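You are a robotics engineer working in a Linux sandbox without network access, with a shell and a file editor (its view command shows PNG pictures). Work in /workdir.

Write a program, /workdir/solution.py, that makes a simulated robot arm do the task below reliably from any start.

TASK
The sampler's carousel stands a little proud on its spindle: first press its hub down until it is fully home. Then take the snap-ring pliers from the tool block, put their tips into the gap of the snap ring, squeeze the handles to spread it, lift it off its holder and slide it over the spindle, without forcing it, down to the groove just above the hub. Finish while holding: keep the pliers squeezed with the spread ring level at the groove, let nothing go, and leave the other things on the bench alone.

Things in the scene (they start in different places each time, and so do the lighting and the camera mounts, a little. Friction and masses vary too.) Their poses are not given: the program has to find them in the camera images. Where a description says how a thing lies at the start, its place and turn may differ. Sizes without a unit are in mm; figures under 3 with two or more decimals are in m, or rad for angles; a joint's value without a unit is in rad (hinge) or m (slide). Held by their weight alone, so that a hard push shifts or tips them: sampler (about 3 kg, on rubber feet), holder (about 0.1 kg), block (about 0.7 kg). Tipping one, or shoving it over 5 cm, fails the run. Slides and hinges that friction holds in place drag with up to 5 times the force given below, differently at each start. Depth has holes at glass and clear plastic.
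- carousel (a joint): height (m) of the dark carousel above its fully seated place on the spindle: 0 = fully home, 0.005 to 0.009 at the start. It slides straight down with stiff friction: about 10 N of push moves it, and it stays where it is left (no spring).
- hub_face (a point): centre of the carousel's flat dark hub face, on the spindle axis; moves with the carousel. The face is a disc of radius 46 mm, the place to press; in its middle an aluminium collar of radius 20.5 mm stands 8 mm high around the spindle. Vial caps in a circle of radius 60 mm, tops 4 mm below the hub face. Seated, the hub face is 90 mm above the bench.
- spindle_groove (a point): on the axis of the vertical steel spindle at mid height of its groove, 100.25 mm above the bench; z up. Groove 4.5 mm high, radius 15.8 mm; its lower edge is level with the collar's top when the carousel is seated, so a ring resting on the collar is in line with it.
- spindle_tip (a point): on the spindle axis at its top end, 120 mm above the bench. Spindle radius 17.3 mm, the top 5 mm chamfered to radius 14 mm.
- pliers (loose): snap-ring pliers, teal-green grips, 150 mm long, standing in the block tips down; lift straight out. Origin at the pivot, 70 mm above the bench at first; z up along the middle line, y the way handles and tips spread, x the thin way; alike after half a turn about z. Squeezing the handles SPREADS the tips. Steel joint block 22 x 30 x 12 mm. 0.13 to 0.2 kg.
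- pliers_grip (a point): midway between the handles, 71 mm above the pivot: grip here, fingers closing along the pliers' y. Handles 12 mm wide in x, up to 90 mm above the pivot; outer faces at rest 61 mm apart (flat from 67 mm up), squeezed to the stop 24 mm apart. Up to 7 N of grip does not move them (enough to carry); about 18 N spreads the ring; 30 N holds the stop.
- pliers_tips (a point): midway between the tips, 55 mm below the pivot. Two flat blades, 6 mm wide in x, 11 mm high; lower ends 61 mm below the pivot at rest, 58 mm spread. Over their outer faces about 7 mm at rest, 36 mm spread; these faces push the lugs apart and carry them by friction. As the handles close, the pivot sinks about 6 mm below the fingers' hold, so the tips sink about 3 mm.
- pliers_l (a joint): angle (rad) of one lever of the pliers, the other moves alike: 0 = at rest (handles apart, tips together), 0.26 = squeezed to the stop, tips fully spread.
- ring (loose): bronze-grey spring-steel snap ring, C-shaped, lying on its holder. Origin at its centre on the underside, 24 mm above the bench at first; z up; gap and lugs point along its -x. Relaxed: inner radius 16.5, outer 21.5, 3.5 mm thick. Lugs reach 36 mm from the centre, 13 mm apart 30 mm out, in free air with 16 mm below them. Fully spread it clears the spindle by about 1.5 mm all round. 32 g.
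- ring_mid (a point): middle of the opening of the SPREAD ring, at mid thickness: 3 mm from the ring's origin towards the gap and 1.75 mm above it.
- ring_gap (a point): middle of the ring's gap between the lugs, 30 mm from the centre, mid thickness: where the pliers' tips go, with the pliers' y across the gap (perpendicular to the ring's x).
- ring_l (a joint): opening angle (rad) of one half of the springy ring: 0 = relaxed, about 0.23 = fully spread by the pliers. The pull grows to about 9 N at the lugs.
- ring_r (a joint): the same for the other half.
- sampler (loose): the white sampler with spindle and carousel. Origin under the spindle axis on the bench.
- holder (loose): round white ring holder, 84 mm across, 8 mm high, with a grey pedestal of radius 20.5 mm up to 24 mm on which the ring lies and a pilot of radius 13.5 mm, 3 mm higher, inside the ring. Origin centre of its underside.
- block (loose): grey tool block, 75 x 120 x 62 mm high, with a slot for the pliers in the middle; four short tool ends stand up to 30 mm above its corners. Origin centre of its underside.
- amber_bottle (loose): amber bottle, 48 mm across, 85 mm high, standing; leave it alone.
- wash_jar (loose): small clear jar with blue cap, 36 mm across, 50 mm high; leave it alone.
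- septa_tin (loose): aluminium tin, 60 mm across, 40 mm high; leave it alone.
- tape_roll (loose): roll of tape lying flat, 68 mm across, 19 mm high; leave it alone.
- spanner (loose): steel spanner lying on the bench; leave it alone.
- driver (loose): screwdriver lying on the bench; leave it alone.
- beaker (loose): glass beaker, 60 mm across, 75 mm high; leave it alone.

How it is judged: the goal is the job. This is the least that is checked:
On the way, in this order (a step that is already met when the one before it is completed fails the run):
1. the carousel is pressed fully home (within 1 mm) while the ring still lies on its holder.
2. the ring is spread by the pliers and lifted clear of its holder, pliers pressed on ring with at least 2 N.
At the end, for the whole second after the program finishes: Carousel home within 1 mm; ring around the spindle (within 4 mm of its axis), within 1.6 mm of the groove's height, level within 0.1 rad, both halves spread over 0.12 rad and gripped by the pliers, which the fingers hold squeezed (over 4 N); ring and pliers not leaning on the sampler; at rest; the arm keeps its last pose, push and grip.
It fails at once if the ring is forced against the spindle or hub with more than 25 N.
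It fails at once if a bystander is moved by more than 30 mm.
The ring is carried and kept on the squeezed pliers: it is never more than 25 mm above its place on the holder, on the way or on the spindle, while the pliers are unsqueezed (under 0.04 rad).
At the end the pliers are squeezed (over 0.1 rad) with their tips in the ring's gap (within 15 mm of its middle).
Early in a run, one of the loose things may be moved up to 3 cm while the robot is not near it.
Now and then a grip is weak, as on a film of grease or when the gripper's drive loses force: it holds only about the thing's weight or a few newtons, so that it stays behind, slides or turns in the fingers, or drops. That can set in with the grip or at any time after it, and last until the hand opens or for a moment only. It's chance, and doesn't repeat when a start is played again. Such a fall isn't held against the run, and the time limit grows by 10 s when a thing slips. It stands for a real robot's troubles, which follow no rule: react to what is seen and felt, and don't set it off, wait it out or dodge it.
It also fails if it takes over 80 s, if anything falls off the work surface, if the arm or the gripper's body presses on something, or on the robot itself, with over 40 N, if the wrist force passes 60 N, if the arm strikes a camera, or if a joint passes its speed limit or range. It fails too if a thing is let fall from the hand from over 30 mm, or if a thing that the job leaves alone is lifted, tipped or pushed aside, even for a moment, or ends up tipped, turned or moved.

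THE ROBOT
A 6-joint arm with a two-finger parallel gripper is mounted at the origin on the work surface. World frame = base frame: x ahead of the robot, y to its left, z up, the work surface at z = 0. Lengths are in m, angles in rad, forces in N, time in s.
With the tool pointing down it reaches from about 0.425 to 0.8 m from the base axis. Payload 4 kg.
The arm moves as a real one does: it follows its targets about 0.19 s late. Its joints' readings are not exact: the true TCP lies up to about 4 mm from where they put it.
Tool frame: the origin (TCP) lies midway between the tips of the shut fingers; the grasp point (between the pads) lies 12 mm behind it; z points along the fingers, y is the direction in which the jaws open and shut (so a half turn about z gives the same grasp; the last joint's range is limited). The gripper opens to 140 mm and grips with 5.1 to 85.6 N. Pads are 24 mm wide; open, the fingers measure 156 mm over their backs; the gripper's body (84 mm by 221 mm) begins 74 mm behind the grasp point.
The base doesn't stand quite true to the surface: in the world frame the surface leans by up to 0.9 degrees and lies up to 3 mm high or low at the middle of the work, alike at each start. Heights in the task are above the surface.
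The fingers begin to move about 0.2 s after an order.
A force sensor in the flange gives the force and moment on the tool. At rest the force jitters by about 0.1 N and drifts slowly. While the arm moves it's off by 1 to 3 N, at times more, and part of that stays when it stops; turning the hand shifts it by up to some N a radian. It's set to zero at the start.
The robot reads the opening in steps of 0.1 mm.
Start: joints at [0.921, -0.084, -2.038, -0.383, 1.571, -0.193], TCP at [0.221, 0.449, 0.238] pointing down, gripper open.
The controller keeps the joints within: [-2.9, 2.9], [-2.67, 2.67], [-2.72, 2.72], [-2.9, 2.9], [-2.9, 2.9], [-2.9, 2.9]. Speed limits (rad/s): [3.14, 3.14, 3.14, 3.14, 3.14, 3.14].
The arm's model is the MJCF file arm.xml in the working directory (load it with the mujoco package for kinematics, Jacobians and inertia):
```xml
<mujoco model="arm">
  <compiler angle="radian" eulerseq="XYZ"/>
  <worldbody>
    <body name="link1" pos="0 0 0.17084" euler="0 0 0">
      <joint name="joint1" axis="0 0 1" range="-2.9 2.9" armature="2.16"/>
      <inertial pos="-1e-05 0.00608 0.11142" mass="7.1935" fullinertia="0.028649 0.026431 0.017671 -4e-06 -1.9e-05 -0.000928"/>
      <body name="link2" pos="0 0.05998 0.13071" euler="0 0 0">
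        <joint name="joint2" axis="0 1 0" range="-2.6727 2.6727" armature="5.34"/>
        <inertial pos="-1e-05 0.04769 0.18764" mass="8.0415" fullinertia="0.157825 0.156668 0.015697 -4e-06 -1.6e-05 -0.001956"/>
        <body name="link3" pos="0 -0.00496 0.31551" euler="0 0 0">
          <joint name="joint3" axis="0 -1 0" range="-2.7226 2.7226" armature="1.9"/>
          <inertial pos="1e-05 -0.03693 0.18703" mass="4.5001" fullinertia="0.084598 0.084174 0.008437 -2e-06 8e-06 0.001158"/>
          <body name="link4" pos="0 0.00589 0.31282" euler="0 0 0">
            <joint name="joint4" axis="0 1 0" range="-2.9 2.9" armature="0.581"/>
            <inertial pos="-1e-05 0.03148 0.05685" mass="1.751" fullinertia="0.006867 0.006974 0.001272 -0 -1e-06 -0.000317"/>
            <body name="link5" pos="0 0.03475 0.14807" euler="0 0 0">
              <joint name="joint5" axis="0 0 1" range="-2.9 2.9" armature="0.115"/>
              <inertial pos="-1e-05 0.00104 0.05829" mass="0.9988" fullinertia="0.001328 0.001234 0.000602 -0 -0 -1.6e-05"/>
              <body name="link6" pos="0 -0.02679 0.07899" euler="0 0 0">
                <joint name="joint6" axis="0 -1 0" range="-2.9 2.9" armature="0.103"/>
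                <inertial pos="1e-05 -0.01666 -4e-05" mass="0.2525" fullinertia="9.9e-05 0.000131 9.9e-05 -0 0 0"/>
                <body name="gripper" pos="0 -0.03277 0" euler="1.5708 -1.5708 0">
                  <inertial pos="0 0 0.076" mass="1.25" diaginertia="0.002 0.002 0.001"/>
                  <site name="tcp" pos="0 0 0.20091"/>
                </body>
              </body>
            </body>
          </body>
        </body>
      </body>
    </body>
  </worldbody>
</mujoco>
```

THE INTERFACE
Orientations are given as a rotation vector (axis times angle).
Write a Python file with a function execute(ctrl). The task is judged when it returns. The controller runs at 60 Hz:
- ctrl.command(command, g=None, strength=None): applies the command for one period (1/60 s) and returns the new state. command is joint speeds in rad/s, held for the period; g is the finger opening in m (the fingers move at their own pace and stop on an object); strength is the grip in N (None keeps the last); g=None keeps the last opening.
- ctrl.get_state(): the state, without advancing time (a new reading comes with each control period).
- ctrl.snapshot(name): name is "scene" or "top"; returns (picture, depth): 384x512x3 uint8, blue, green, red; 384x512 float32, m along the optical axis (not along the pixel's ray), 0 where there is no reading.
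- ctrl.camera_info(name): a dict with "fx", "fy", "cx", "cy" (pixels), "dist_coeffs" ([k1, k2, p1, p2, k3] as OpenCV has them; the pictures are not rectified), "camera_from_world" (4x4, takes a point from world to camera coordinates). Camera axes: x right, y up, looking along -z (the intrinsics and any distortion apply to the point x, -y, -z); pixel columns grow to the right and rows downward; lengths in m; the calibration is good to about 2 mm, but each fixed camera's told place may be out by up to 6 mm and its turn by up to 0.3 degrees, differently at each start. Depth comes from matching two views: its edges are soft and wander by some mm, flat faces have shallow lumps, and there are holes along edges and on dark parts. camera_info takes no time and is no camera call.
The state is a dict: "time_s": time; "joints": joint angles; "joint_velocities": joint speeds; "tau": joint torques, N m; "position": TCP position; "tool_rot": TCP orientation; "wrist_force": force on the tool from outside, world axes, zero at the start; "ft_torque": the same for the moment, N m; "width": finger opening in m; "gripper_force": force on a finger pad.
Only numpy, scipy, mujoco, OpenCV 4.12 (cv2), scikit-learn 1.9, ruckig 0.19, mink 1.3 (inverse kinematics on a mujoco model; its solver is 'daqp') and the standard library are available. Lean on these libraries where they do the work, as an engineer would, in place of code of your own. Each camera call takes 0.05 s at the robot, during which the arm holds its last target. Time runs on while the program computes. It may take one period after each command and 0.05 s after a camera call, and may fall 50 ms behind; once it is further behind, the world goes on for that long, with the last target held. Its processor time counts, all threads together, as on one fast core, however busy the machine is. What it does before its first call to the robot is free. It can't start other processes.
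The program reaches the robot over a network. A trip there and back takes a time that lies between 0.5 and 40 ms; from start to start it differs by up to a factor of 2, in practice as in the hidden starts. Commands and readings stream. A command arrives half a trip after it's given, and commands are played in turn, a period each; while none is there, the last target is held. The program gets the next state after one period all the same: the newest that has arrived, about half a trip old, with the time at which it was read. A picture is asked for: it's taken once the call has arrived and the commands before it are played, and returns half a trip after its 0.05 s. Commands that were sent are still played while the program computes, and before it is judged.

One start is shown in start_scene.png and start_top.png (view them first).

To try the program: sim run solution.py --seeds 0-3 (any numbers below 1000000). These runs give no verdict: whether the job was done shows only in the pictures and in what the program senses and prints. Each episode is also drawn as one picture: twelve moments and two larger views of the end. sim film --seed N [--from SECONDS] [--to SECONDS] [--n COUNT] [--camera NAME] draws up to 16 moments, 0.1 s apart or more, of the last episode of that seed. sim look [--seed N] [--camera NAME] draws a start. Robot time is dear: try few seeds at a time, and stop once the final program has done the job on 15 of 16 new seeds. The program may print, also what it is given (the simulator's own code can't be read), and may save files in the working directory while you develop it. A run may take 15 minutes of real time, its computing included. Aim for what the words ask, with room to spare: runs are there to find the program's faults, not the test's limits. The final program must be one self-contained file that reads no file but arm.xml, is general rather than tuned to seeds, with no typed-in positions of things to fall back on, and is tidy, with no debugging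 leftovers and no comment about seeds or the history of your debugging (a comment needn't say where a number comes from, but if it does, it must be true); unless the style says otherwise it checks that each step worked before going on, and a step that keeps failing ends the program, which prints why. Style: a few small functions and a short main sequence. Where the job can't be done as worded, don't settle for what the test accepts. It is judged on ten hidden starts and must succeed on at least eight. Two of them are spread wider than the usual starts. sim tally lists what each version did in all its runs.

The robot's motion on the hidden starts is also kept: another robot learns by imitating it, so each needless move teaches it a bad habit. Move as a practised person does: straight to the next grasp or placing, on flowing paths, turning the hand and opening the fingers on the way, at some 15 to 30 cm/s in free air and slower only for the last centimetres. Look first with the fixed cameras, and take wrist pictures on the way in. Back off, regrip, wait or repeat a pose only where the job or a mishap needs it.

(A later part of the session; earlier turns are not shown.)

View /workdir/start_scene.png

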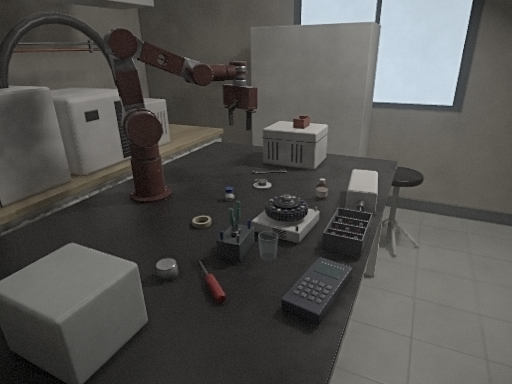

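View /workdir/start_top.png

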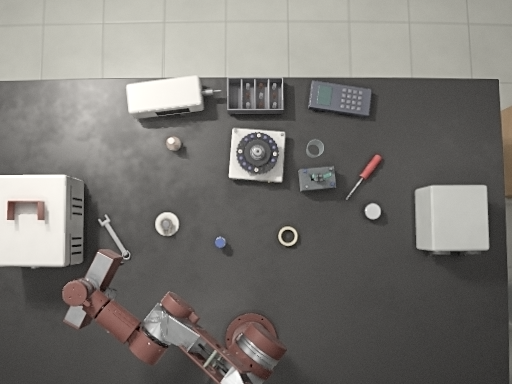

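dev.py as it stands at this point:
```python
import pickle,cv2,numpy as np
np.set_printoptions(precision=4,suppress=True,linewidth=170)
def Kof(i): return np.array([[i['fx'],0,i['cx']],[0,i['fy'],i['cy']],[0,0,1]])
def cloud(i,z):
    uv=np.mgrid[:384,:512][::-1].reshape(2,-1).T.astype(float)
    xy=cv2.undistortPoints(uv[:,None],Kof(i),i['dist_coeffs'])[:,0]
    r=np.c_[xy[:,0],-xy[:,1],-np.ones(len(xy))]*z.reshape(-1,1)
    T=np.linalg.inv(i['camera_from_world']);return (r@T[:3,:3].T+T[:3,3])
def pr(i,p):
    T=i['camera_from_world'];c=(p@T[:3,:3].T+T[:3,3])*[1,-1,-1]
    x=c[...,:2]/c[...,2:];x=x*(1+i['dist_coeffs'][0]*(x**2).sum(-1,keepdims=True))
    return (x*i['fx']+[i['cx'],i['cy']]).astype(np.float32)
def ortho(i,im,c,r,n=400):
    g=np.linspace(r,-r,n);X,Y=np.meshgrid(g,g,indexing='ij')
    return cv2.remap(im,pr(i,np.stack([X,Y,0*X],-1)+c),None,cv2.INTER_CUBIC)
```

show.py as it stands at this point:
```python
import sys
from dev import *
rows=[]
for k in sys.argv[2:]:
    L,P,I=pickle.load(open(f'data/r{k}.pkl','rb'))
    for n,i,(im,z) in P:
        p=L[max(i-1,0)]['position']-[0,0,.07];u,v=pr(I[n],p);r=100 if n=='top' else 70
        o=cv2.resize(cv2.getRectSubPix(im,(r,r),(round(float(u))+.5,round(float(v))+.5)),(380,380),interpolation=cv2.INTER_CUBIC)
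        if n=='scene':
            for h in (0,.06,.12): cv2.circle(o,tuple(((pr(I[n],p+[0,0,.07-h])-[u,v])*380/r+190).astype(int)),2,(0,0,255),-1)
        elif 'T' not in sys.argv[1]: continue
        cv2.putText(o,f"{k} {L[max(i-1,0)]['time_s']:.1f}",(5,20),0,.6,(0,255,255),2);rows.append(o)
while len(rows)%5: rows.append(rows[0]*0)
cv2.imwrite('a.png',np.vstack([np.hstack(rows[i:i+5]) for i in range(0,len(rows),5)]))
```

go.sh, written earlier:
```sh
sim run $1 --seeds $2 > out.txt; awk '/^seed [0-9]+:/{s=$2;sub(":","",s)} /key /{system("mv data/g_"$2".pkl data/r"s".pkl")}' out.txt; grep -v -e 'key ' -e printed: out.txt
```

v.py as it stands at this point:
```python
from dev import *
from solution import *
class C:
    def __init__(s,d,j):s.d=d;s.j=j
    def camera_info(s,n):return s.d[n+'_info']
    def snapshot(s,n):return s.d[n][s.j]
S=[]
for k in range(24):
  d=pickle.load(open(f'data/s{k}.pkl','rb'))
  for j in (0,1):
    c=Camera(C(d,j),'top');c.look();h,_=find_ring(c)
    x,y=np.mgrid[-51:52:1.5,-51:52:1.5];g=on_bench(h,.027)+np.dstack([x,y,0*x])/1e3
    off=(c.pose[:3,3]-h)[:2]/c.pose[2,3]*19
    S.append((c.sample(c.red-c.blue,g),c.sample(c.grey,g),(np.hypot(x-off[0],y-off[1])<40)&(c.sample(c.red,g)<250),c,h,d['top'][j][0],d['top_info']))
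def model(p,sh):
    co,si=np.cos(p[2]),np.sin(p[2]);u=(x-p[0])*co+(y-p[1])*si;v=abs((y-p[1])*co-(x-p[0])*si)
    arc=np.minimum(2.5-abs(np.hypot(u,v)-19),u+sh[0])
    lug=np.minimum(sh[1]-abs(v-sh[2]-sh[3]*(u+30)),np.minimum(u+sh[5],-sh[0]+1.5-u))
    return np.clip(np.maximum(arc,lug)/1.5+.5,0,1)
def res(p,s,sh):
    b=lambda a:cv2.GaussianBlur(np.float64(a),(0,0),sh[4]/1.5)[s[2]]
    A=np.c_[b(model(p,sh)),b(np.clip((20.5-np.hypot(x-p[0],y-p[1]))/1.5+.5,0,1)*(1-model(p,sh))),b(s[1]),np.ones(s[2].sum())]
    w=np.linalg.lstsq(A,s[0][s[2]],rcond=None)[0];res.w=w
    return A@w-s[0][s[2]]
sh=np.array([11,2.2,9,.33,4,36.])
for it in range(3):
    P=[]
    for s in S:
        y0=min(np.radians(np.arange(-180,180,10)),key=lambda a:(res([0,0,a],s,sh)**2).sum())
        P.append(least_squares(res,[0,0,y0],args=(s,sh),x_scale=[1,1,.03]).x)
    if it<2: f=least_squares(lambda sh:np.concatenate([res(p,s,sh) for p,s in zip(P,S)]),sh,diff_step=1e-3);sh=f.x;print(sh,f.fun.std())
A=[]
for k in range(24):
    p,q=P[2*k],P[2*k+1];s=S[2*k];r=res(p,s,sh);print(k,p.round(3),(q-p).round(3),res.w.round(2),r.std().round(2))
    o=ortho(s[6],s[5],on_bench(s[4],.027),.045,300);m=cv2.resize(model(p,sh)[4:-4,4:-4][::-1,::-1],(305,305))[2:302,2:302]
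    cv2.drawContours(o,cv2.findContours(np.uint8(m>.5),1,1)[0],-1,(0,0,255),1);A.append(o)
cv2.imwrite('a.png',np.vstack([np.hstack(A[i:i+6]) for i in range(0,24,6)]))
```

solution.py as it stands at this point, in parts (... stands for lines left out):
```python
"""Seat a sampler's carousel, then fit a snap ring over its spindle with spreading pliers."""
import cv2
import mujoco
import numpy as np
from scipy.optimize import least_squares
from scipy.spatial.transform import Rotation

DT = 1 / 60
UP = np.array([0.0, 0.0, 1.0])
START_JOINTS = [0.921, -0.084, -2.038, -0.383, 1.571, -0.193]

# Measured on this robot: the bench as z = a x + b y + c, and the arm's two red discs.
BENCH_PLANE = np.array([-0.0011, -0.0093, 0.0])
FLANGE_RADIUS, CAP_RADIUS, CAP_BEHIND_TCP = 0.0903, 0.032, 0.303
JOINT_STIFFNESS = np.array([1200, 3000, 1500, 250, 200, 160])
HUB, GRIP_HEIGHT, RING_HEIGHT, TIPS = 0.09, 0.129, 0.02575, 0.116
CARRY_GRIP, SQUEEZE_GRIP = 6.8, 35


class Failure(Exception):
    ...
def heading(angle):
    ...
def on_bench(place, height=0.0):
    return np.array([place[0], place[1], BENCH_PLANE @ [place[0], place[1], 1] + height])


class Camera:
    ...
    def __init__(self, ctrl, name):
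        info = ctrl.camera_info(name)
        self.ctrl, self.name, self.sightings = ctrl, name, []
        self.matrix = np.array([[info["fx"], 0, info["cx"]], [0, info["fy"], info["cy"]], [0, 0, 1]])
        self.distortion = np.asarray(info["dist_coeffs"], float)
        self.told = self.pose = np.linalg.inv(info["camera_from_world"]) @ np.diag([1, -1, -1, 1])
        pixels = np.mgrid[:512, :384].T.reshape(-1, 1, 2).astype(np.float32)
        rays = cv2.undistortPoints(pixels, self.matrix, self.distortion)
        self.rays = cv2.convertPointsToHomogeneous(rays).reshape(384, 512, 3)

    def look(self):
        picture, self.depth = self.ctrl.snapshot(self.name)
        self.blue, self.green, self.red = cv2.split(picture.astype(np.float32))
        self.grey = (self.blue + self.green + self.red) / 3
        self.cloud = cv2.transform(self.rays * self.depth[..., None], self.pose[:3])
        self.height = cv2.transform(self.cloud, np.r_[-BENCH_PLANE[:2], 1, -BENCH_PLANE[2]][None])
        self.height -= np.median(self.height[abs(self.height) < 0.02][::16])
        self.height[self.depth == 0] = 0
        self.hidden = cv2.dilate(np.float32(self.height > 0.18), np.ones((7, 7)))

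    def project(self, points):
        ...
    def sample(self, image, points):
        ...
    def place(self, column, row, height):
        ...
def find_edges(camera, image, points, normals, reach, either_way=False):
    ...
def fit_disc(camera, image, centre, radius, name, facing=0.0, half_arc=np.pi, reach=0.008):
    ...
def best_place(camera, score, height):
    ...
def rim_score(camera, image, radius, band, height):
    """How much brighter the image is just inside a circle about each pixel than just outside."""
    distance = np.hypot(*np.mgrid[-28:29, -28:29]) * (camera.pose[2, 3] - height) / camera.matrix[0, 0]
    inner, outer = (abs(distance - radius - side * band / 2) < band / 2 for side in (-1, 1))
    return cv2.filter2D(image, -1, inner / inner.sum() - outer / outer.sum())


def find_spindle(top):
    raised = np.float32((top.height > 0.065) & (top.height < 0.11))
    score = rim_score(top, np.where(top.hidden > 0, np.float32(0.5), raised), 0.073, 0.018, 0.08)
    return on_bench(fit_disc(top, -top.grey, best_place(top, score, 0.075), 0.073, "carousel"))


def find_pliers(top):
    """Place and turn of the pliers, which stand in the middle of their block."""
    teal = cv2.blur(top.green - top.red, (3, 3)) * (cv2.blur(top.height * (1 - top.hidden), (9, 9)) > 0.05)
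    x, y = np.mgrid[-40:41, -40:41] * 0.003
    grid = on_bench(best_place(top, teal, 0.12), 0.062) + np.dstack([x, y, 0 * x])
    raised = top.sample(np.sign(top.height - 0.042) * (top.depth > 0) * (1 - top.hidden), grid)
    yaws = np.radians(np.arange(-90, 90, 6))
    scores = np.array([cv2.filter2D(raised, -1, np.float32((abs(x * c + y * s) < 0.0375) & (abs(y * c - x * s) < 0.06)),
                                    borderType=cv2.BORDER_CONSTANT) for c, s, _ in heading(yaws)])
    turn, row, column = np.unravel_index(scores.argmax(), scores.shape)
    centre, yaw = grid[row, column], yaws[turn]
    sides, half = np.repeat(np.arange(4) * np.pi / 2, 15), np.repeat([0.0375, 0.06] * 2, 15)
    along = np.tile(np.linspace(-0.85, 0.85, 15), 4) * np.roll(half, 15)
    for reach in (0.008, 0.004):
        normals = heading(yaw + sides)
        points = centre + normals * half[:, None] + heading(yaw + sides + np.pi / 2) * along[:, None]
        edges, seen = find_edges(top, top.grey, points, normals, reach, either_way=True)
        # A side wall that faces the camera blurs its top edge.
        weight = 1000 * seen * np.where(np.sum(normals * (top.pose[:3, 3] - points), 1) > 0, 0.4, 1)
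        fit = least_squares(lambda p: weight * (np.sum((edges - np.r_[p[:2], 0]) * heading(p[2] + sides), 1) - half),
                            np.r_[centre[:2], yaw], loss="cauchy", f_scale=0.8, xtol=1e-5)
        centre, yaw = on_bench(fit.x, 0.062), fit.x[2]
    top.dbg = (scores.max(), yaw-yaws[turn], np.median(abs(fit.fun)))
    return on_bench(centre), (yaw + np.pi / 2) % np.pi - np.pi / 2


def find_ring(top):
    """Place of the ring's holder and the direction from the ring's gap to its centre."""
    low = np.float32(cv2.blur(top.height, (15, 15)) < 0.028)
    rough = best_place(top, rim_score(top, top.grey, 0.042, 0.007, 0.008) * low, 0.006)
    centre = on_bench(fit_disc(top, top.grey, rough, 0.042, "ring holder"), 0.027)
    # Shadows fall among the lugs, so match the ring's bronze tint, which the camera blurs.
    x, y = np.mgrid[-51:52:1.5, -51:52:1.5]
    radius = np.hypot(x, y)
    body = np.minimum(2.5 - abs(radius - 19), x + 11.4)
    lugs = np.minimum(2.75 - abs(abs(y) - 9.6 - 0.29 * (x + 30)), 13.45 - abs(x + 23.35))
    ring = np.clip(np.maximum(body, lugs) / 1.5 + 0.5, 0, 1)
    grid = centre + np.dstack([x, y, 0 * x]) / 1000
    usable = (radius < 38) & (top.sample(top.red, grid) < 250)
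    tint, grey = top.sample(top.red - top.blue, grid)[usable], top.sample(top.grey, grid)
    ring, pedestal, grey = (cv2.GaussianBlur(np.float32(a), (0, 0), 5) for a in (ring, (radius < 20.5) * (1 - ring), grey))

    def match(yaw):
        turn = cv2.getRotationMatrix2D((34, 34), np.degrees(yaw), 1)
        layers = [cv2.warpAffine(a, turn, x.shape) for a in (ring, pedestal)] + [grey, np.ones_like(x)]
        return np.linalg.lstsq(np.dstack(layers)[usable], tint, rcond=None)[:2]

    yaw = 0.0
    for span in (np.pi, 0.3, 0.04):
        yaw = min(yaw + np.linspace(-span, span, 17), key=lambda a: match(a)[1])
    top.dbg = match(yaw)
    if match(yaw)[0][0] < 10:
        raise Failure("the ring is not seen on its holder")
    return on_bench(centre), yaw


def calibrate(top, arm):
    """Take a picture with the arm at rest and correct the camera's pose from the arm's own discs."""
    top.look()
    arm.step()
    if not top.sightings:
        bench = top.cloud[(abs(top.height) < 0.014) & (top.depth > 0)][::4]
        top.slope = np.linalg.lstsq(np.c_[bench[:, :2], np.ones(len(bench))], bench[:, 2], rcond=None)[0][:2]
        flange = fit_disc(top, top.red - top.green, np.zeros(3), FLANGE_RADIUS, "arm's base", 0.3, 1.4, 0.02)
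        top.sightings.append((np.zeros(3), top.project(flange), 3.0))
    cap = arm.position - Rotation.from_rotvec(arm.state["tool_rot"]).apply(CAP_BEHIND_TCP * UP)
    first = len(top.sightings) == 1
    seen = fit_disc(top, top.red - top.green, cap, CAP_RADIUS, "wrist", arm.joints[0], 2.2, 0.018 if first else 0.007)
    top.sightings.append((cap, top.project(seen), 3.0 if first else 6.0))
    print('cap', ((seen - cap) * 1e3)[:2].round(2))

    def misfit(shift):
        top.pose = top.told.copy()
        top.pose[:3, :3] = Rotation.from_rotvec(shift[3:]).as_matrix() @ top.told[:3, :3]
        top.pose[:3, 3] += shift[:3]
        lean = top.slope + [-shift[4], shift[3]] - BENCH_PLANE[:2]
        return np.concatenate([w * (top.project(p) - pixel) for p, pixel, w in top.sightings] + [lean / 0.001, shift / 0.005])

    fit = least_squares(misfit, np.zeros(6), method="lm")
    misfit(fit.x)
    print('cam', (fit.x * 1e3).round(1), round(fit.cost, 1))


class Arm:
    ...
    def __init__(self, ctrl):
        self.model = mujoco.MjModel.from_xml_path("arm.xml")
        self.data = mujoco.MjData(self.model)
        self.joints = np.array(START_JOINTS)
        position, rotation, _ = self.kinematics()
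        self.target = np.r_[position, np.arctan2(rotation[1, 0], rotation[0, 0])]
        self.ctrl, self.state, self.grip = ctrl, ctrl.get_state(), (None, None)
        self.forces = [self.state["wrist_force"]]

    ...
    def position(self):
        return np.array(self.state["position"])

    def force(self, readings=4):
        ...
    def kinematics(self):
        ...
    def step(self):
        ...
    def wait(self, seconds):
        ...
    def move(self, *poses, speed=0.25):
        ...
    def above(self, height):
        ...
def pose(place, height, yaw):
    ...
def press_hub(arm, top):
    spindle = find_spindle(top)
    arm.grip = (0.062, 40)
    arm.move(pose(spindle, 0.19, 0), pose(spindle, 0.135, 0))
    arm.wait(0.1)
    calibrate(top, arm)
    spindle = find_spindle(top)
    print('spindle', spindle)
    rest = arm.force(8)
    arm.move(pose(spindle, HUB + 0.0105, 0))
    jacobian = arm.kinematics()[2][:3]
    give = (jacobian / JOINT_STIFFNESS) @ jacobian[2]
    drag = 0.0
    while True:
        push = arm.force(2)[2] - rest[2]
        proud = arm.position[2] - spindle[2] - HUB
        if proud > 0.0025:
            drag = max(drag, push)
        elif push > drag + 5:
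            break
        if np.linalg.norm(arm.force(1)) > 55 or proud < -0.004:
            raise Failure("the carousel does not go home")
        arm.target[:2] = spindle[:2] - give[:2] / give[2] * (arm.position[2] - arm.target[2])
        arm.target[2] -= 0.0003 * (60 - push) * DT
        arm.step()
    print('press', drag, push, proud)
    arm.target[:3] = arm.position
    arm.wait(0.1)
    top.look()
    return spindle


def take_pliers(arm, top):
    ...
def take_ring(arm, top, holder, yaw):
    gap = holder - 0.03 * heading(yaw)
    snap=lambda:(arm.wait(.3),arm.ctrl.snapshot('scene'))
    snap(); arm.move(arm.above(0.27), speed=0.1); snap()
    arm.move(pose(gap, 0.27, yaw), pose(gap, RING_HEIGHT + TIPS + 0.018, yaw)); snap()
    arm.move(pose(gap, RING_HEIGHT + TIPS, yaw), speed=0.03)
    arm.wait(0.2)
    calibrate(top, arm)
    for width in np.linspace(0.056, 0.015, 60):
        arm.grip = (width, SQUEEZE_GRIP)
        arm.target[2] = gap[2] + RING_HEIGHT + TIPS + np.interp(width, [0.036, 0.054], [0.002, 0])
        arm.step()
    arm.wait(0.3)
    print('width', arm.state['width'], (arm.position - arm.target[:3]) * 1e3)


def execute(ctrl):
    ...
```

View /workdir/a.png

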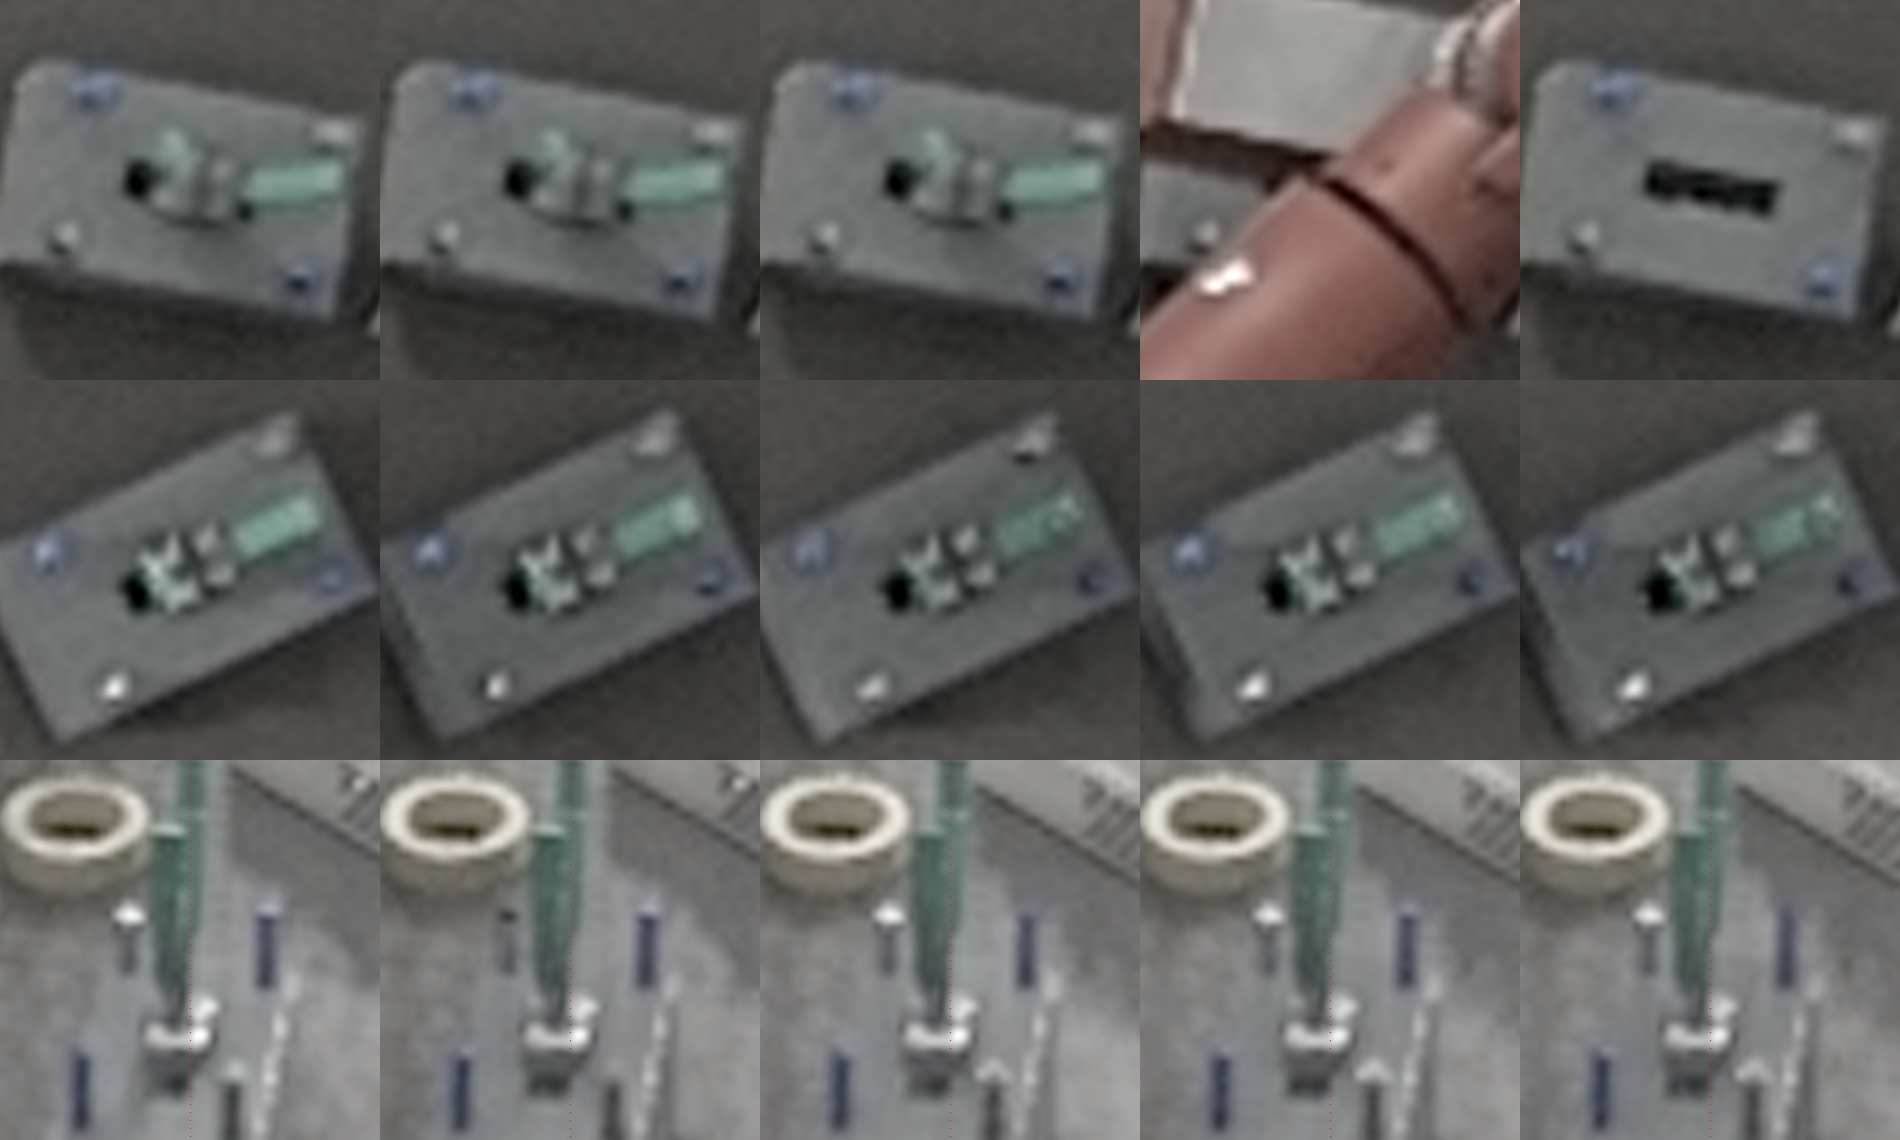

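```bash
cd /workdir; python - <<'E'
s=open('solution.py').read()
s=s.replace('''    sides, half =''','''    x, y = np.mgrid[-14:15:2, 1:46:2][..., None] / 1000
    for _ in range(3):
        halves = [on_bench(centre, 0.128) + x * heading(yaw) + y * heading(yaw + s * np.pi / 2) for s in (-1, 1)]
        centre = on_bench(np.mean([blob_centre(top, top.green - top.red, h) for h in halves], axis=0), 0.062)
    c0 = centre
    sides, half =''').replace("for reach in (0.008, 0.004)","for reach in (0.006, 0.004)")
s=s.replace("top.dbg = (scores.max(), yaw-yaws[turn], ","top.dbg = ((c0-centre)@heading(yaw)*1e3,(c0-centre)@heading(yaw+np.pi/2)*1e3,yaw-yaws[turn], ")
s=s.replace('''def find_spindle''','''def blob_centre(camera, image, grid):
    values = camera.sample(image, grid)
    weight = np.maximum(values - (values.max() + np.percentile(values, 25)) / 2, 1e-9)
    return np.average(grid, (0, 1), weight)


def find_spindle''')
open('solution.py','w').write(s)
E
cat > v.py <<'E'
from dev import *
from solution import *
class C:
    def __init__(s,d):s.d=d;s.j=0
    def camera_info(s,n):return s.d[n+'_info']
    def snapshot(s,n):return s.d[n][s.j]
for k in range(24):
  d=pickle.load(open(f'data/s{k}.pkl','rb'));ct=C(d);c=Camera(ct,'top');c.look()
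  p,y=find_pliers(c);d2=c.dbg;_,ry=find_ring(c);ct.j=1;c.look();p2,y2=find_pliers(c)
  print(k,p[:2],round(y,3),np.round(d2,2),((p2-p)[:2]*1e3).round(2),round(y2-y,3),round(ry,3),round(find_ring(c)[1]-ry,3))
E
python v.py
```

```text
0 [ 0.5436 -0.3399] 0.444 [0.82 3.28 0.03 0.34] [ 0.04 -0.06] -0.005 -0.71 -0.015
1 [ 0.5171 -0.4089] -0.179 [1.87 1.15 0.03 0.39] [0.1  0.03] 0.0 -0.275 -0.032
2 [ 0.3898 -0.4024] -0.295 [0.94 1.15 0.02 0.33] [0.19 0.07] 0.003 -0.585 -0.023
3 [ 0.4266 -0.2355] -0.057 [0.91 2.22 0.05 0.31] [0.04 0.03] 0.006 -0.7 0.0
4 [0.5773 0.3625] 0.225 [3.92 2.82 0.02 0.26] [0.07 0.13] -0.001 -0.62 0.028
5 [0.389  0.3268] -0.517 [-0.98  1.19  0.01  0.35] [ 0.04 -0.08] 0.002 -0.065 0.005
6 [0.5663 0.3416] -0.008 [ 2.81  2.56 -0.01  0.55] [-0.21  0.12] -0.004 -0.01 0.01
7 [ 0.5086 -0.3669] 0.055 [1.57 1.35 0.06 0.36] [-0.01  0.01] -0.006 -0.308 -0.01
8 [0.4266 0.3422] -0.058 [ 0.73  4.08 -0.06  0.23] [-0.02  0.01] -0.002 -0.5 0.01
9 [0.4926 0.2252] -0.151 [ 0.55  0.8  -0.05  0.24] [0.07 0.11] -0.0 -0.253 0.01
10 [ 0.4321 -0.1772] -0.006 [ 0.42  1.   -0.01  0.53] [-0.12 -0.02] 0.003 -0.258 0.01
11 [0.3653 0.386 ] -0.307 [-1.6   1.81  0.01  0.28] [0.14 0.13] -0.003 -0.27 0.017
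12 [ 0.5766 -0.2407] -0.256 [ 1.17  2.21 -0.05  0.42] [-0.05 -0.  ] 0.001 -0.112 0.027
13 [ 0.4373 -0.2502] -0.537 [ 0.59  1.85 -0.01  0.31] [-0.14 -0.  ] -0.003 -0.233 0.013
14 [0.4961 0.3277] 0.589 [ 2.66  2.1  -0.04  0.16] [-0.05  0.04] -0.001 -0.378 0.017
15 [0.4903 0.3992] -0.018 [ 2.37  3.64 -0.02  0.3 ] [0.08 0.01] -0.005 0.318 0.015
16 [ 0.3782 -0.2948] 0.25 [ 0.04  2.85 -0.06  0.39] [0.14 0.04] -0.0 -0.015 0.005
17 [0.3439 0.2503] 0.034 [-0.42 -0.29 -0.07  0.33] [0.2  0.09] 0.0 -0.505 0.01
18 [0.5745 0.3259] -0.022 [ 2.32  2.01 -0.02  0.23] [-0.03 -0.09] -0.001 0.285 -0.005
19 [0.3651 0.3401] 0.175 [ 0.34  3.33 -0.03  0.28] [-0.04  0.  ] 0.004 -0.981 -0.025
20 [0.4584 0.3828] 0.433 [2.2  1.3  0.01 0.26] [-0.09 -0.05] -0.002 -0.345 0.005
21 [0.5445 0.404 ] -0.159 [ 1.34  1.92 -0.05  0.4 ] [-0.02  0.06] 0.005 -0.403 0.01
22 [0.4158 0.2875] 0.315 [1.74 1.73 0.   0.31] [0.11 0.07] 0.007 -0.588 0.008
23 [ 0.4757 -0.2163] -0.015 [ 0.96  2.59 -0.02  0.45] [0.08 0.02] -0.003 -0.63 -0.005
```

```bash
cd /workdir; cat > e3.py <<'E'
exec(open('solution.py').read())
def execute(ctrl):
    c=Camera(ctrl,'top');last=None
    while ctrl.get_state()['time_s']<10:
        t=ctrl.get_state()['time_s'];c.look();b,by=find_pliers(c);h,hy=find_ring(c);v=np.r_[find_spindle(c)[:2],b[:2],by/20,h[:2],hy/60]*1e3
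        if last is not None and abs(v-last).max()>1.5: print(round(t,1),(v-last).round(0))
        last=v
        for _ in range(15):ctrl.command(np.zeros(6))
E
sim run e3.py --seeds 0-9 | grep -v -e peaks -e drawn -e printed
```

```text
seed 0: ran (11.58 s, 0.12 s of it while the program computed)
    2.6 [ 0.  0. -3.  7. -0. -0.  0. -0.]
    2.9 [-0.  0.  3. -6.  0.  0.  0. -0.]
seed 1: ran (11.32 s, 0.23 s of it while the program computed)
    5.8 [ 0.  0.  1.  6. -0.  0. -0.  0.]
    6.2 [-0. -0. -1. -6.  1.  0.  0.  0.]
seed 2: ran (11.34 s, 0.23 s of it while the program computed)
seed 3: ran (11.62 s, 0.27 s of it while the program computed)
seed 4: ran (11.34 s, 0.17 s of it while the program computed)
seed 5: ran (11.45 s, 0.12 s of it while the program computed)
seed 6: ran (11.39 s, 0.19 s of it while the program computed)
seed 7: ran (11.48 s, 0.05 s of it while the program computed)
seed 8: ran (11.36 s, 0.22 s of it while the program computed)
seed 9: ran (11.62 s, 0.16 s of it while the program computed)
10 run
```

```bash
cd /workdir; python - <<'E'
s=open('solution.py').read()
def rep(a,b):
    global s
    assert a in s,a
    s=s.replace(a,b)
rep("BENCH_PLANE = np.array([-0.0011, -0.0093, 0.0])","LEVELLING = Rotation.from_rotvec([0.0093, -0.0011, 0.0])")
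rep("BENCH_PLANE @ [place[0], place[1], 1] + height","height")
rep("""np.diag([1, -1, -1, 1])
""","""np.diag([1, -1, -1, 1])
        self.told[:3] = LEVELLING.as_matrix() @ self.told[:3]
""")
rep("cv2.transform(self.cloud, np.r_[-BENCH_PLANE[:2], 1, -BENCH_PLANE[2]][None])","self.cloud[..., 2].copy()")
rep("np.float32(self.height > 0.18), np.ones((7, 7))","np.float32(cv2.medianBlur(self.height, 3) > 0.195), np.ones((7, 7))")
rep(" - BENCH_PLANE[:2]\n","\n")
rep("""        self.data = mujoco""","""        base = self.model.body("link1")
        base.pos, base.quat = LEVELLING.apply(base.pos), LEVELLING.as_quat(scalar_first=True)
        self.data = mujoco""")
rep('np.array(self.state["position"])','LEVELLING.apply(np.array(self.state["position"]))')
rep('Rotation.from_rotvec(arm.state["tool_rot"]).apply','(LEVELLING * Rotation.from_rotvec(arm.state["tool_rot"])).apply')
rep("""    arm.move(pose(spindle, 0.19, 0), pose(spindle, 0.135, 0))""","""    yaw = np.arctan2(spindle[1], spindle[0]) + 1.4
    arm.move(pose(spindle, 0.19, yaw), pose(spindle, 0.135, yaw))""")
rep("HUB + 0.0105, 0)","HUB + 0.0105, yaw)")
rep("0.128) + x","0.138) + x")
a=s.index("    ring, pedestal, grey = (");b=s.index("def calibrate")
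s=s[:a]+'''    ring, pedestal, grey = (gaussian_filter(a, 5) for a in (ring, (radius < 20.5) * (1 - ring), grey))

    def match(guess):
        turned = ((x + 1j * y)[usable] - complex(*guess[:2])) * np.exp(-1j * guess[2])
        cells = (np.array([turned.real, turned.imag]) + 51) / 1.5
        layers = np.column_stack([map_coordinates(a, cells, order=1) for a in (ring, pedestal)] + [grey[usable], 1 + 0 * tint])
        shares = np.linalg.lstsq(layers, tint, rcond=None)[0]
        return layers @ shares - tint, shares[0]

    guess = min(([0, 0, a] for a in np.arange(-3, 3.1, 0.5)), key=lambda g: np.linalg.norm(match(g)[0]))
    fit = least_squares(lambda g: match(g)[0], guess, x_scale=[1, 1, 0.03], ftol=1e-4).x
    top.dbg = fit
    if match(fit)[1] < 10:
        raise Failure("the ring is not seen on its holder")
    return on_bench(centre[:2] + fit[:2] / 1000), fit[2]


'''+s[b:]
rep("from scipy.optimize","from scipy.ndimage import gaussian_filter, map_coordinates\nfrom scipy.optimize")
rep("""    snap(); arm.move(arm.above(0.27), speed=0.1); snap()
    arm.move(pose(gap""","""    arm.ctrl.snapshot('scene')
    arm.move(arm.above(0.27), pose(gap""")
rep("""    calibrate(top, arm)
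    press_hub""","""    calibrate(top, arm); ctrl.snapshot('scene')
    press_hub""")
open('solution.py','w').write(s)
E
sed -i 's/import \*$/import */' v.py; python v.py | awk '{print $1,$(NF-1),$NF}' | tr '\n' ';'; echo; bash go.sh e2.py 0-3; python show.py S 0 1 2 3
```

View /workdir/a.png

```text
0 -0.707 -0.015;1 -0.201 -0.016;2 -0.565 -0.035;3 -0.626 -0.023;4 -0.512 0.034;5 -0.062 0.009;6 0.1 0.0;7 -0.215 -0.015;8 -0.43 0.03;9 -0.244 -0.005;10 -0.263 0.001;11 -0.161 0.012;12 -0.12 0.017;13 -0.215 0.022;14 -0.302 0.025;15 0.331 -0.006;16 -0.033 0.014;17 -0.563 0.027;18 0.306 0.001;19 -0.95 -0.023;20 -0.345 0.016;21 -0.334 -0.003;22 -0.572 0.019;23 -0.63 -0.005;
seed 0: ran (36.22 s)
  peaks (forces smoothed over 0.04 s; joint_speed as a share of its limit): {'wrist_N': 46.94, 'joint_speed': 0.5}
    cap [7.47 1.79]
    cam [-3.7  0.3  0.  -0.7 -0.2  8. ] 1.9
    cap [-0.75  0.69]
    cam [-3.2 -0.5  1.9 -0.6 -0.2  7.9] 2.2
    spindle [4.88213739e-01 2.35797403e-04 0.00000000e+00]
    press 12.073652478932456 21.205235452227168 0.000371313722021302
    block [ 0.54337185 -0.34041262  0.        ] 0.4544470291839029 (np.float64(0.5412485949130584), np.float64(4.130155770400037), np.float64(0.03556800870526361), np.float64(0.44723175106074275))
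    cap [1.49 0.19]
    cam [-3.8 -0.3  1.4 -0.7 -0.3  6.1] 3.6
    ring (array([0.41626421, 0.30744955, 0.        ]), np.float64(-0.7245451621415864)) [ 0.49178935 -0.62608558 -0.72454516]
    width 0.060604000000000005
    cap [0.59 0.53]
    cam [-3.8 -0.5  0.9 -0.7 -0.3  6.7] 4.3
    width 0.022781000000000003 [-0.09572496  0.18360639 -0.03944215]
    spindle [ 0.48983161 -0.01710743  0.        ] (np.float64(73.08363891512347), np.float64(0.7897998860621556), 72)
    cap [-0.38 -0.79]
    cam [-3.6  0.3  0.9 -1.1 -0.2  6.7] 5.9
    PROBE x -24.23 +-4.26 y 2.24 +-3.71
    PROBE z 117.88638376314066
seed 1: ran (21.73 s)
  peaks (forces smoothed over 0.04 s; joint_speed as a share of its limit): {'wrist_N': 49.45, 'joint_speed': 0.38}
    cap [-2.19  7.83]
    cam [ 2.8 -2.2  1.8 -4.  -1.5  5.2] 1.5
    cap [-1.    2.12]
    cam [ 3.2 -4.3  6.1 -3.7 -1.6  4.2] 3.0
    spindle [ 0.47538278 -0.03918472  0.        ]
    press 11.784998700864481 18.73957536009252 0.00044099762866625647
    block [ 0.52558029 -0.42154124  0.        ] -0.17676069135660044 (np.float64(0.5745268741412859), np.float64(2.719627967859144), np.float64(0.032678818882719146), np.float64(0.47922271242021586))
    cap [ 2.56 -0.83]
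    cam [ 2.6 -4.   3.5 -3.7 -1.6  1.6] 6.8
    ring (array([0.64717419, 0.26675285, 0.        ]), np.float64(-0.22161851333843324)) [ 0.86051625  0.64104363 -0.22161851]
    width 0.060713
    cap [ 1.96 -0.88]
    cam [ 2.  -3.7  3.5 -3.8 -1.6  3.2] 11.7
    width 0.022781000000000003 [-0.08202151  0.2981589  -0.06427161]
    spindle [ 0.47343715 -0.03932504  0.        ] (np.float64(73.08705274397656), np.float64(0.5904433809529337), 72)
    cap [-0.95  0.05]
    cam [ 2.8 -3.8  3.4 -3.8 -1.2  3.3] 13.5
    blocked 117.21724297700878 [ 0.11054487 -0.59545988  1.01244568]
seed 2: ran (37.18 s, 0.05 s of it while the program computed)
  peaks (forces smoothed over 0.04 s; joint_speed as a share of its limit): {'wrist_N': 44.99, 'joint_speed': 0.35}
    cap [8.08 1.45]
    cam [-2.5 -0.4 -2.1  0.2  2.8  4.2] 1.0
    cap [-0.32  1.38]
    cam [-2.5 -1.5  0.2  0.3  2.7  3.3] 1.4
    spindle [ 0.49710776 -0.08400449  0.        ]
    press 11.772212724340399 22.05021011797599 0.00047030067324005387
    block [ 0.38390202 -0.40411294  0.        ] -0.296345862941477 (np.float64(0.5687337299366191), np.float64(2.893096344674478), np.float64(0.017813402417502344), np.float64(0.22720802612270913))
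    cap [ 1.11 -0.98]
    cam [-2.7 -1.3 -1.2  0.3  2.7  2.1] 2.9
    ring (array([0.56808771, 0.29441937, 0.        ]), np.float64(-0.6187252973873234)) [-0.11804122 -0.95380038 -0.6187253 ]
    width 0.060604000000000005
    cap [ 1.2  -1.19]
    cam [-3.3 -1.  -0.3  0.3  2.6  3.4] 5.7
    width 0.022781000000000003 [-0.1084177   0.32872786 -0.03802837]
    spindle [ 0.4952143 -0.0833364  0.       ] (np.float64(72.92146708125517), np.float64(0.5601461806119659), 72)
    cap [-0.7  -0.07]
    cam [-2.8 -0.9 -0.3  0.2  2.8  3.5] 6.6
    PROBE x -24.44 +-3.77 y 1.55 +-4.12
    PROBE z 117.34181266105227
seed 3: ran (35.42 s, 0.05 s of it while the program computed)
  peaks (forces smoothed over 0.04 s; joint_speed as a share of its limit): {'wrist_N': 27.81, 'joint_speed': 0.44}
    cap [ 1.99 -4.57]
    cam [-0.9 -0.  -0.9  3.8 -0.5  3. ] 0.6
    cap [-0.57  0.28]
    cam [-0.6 -0.3  0.1  3.8 -0.5  3.2] 0.7
    spindle [ 0.63898714 -0.1384606   0.        ]
    press 11.777313870402578 17.121112616677348 0.0006576509088732918
    block [ 0.42760863 -0.22944006  0.        ] -0.041116076809272206 (np.float64(3.825375260569044), np.float64(3.6134430451769917), np.float64(0.06360367831038748), np.float64(0.11838430756012791))
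    cap [0.58 0.32]
    cam [-1.  -0.3  0.6  3.8 -0.6  2.8] 1.2
    ring (array([0.48708369, 0.22442422, 0.        ]), np.float64(-0.6295100811830068)) [ 1.31628092 -0.15941747 -0.62951008]
    width 0.060604000000000005
    cap [ 0.56 -0.79]
    cam [-1.4 -0.1  1.6  3.7 -0.7  3.4] 2.3
    width 0.022672 [-0.08102634  0.20434524 -0.08075452]
    spindle [ 0.63750599 -0.13792604  0.        ] (np.float64(73.46302534988321), np.float64(0.682663022228212), 72)
    cap [-0.14 -0.21]
    cam [-1.3  0.   1.6  3.7 -0.6  3.5] 2.4
    PROBE x -23.42 +-4.80 y 0.16 +-2.46
    PROBE z 118.17568282155923
seed 0 drawn, picture: /workdir/pics/film_43_0.png
seed 1 drawn, picture: /workdir/pics/film_43_1.png
seed 2 drawn, picture: /workdir/pics/film_43_2.png
seed 3 drawn, picture: /workdir/pics/film_43_3.png
4 run
```

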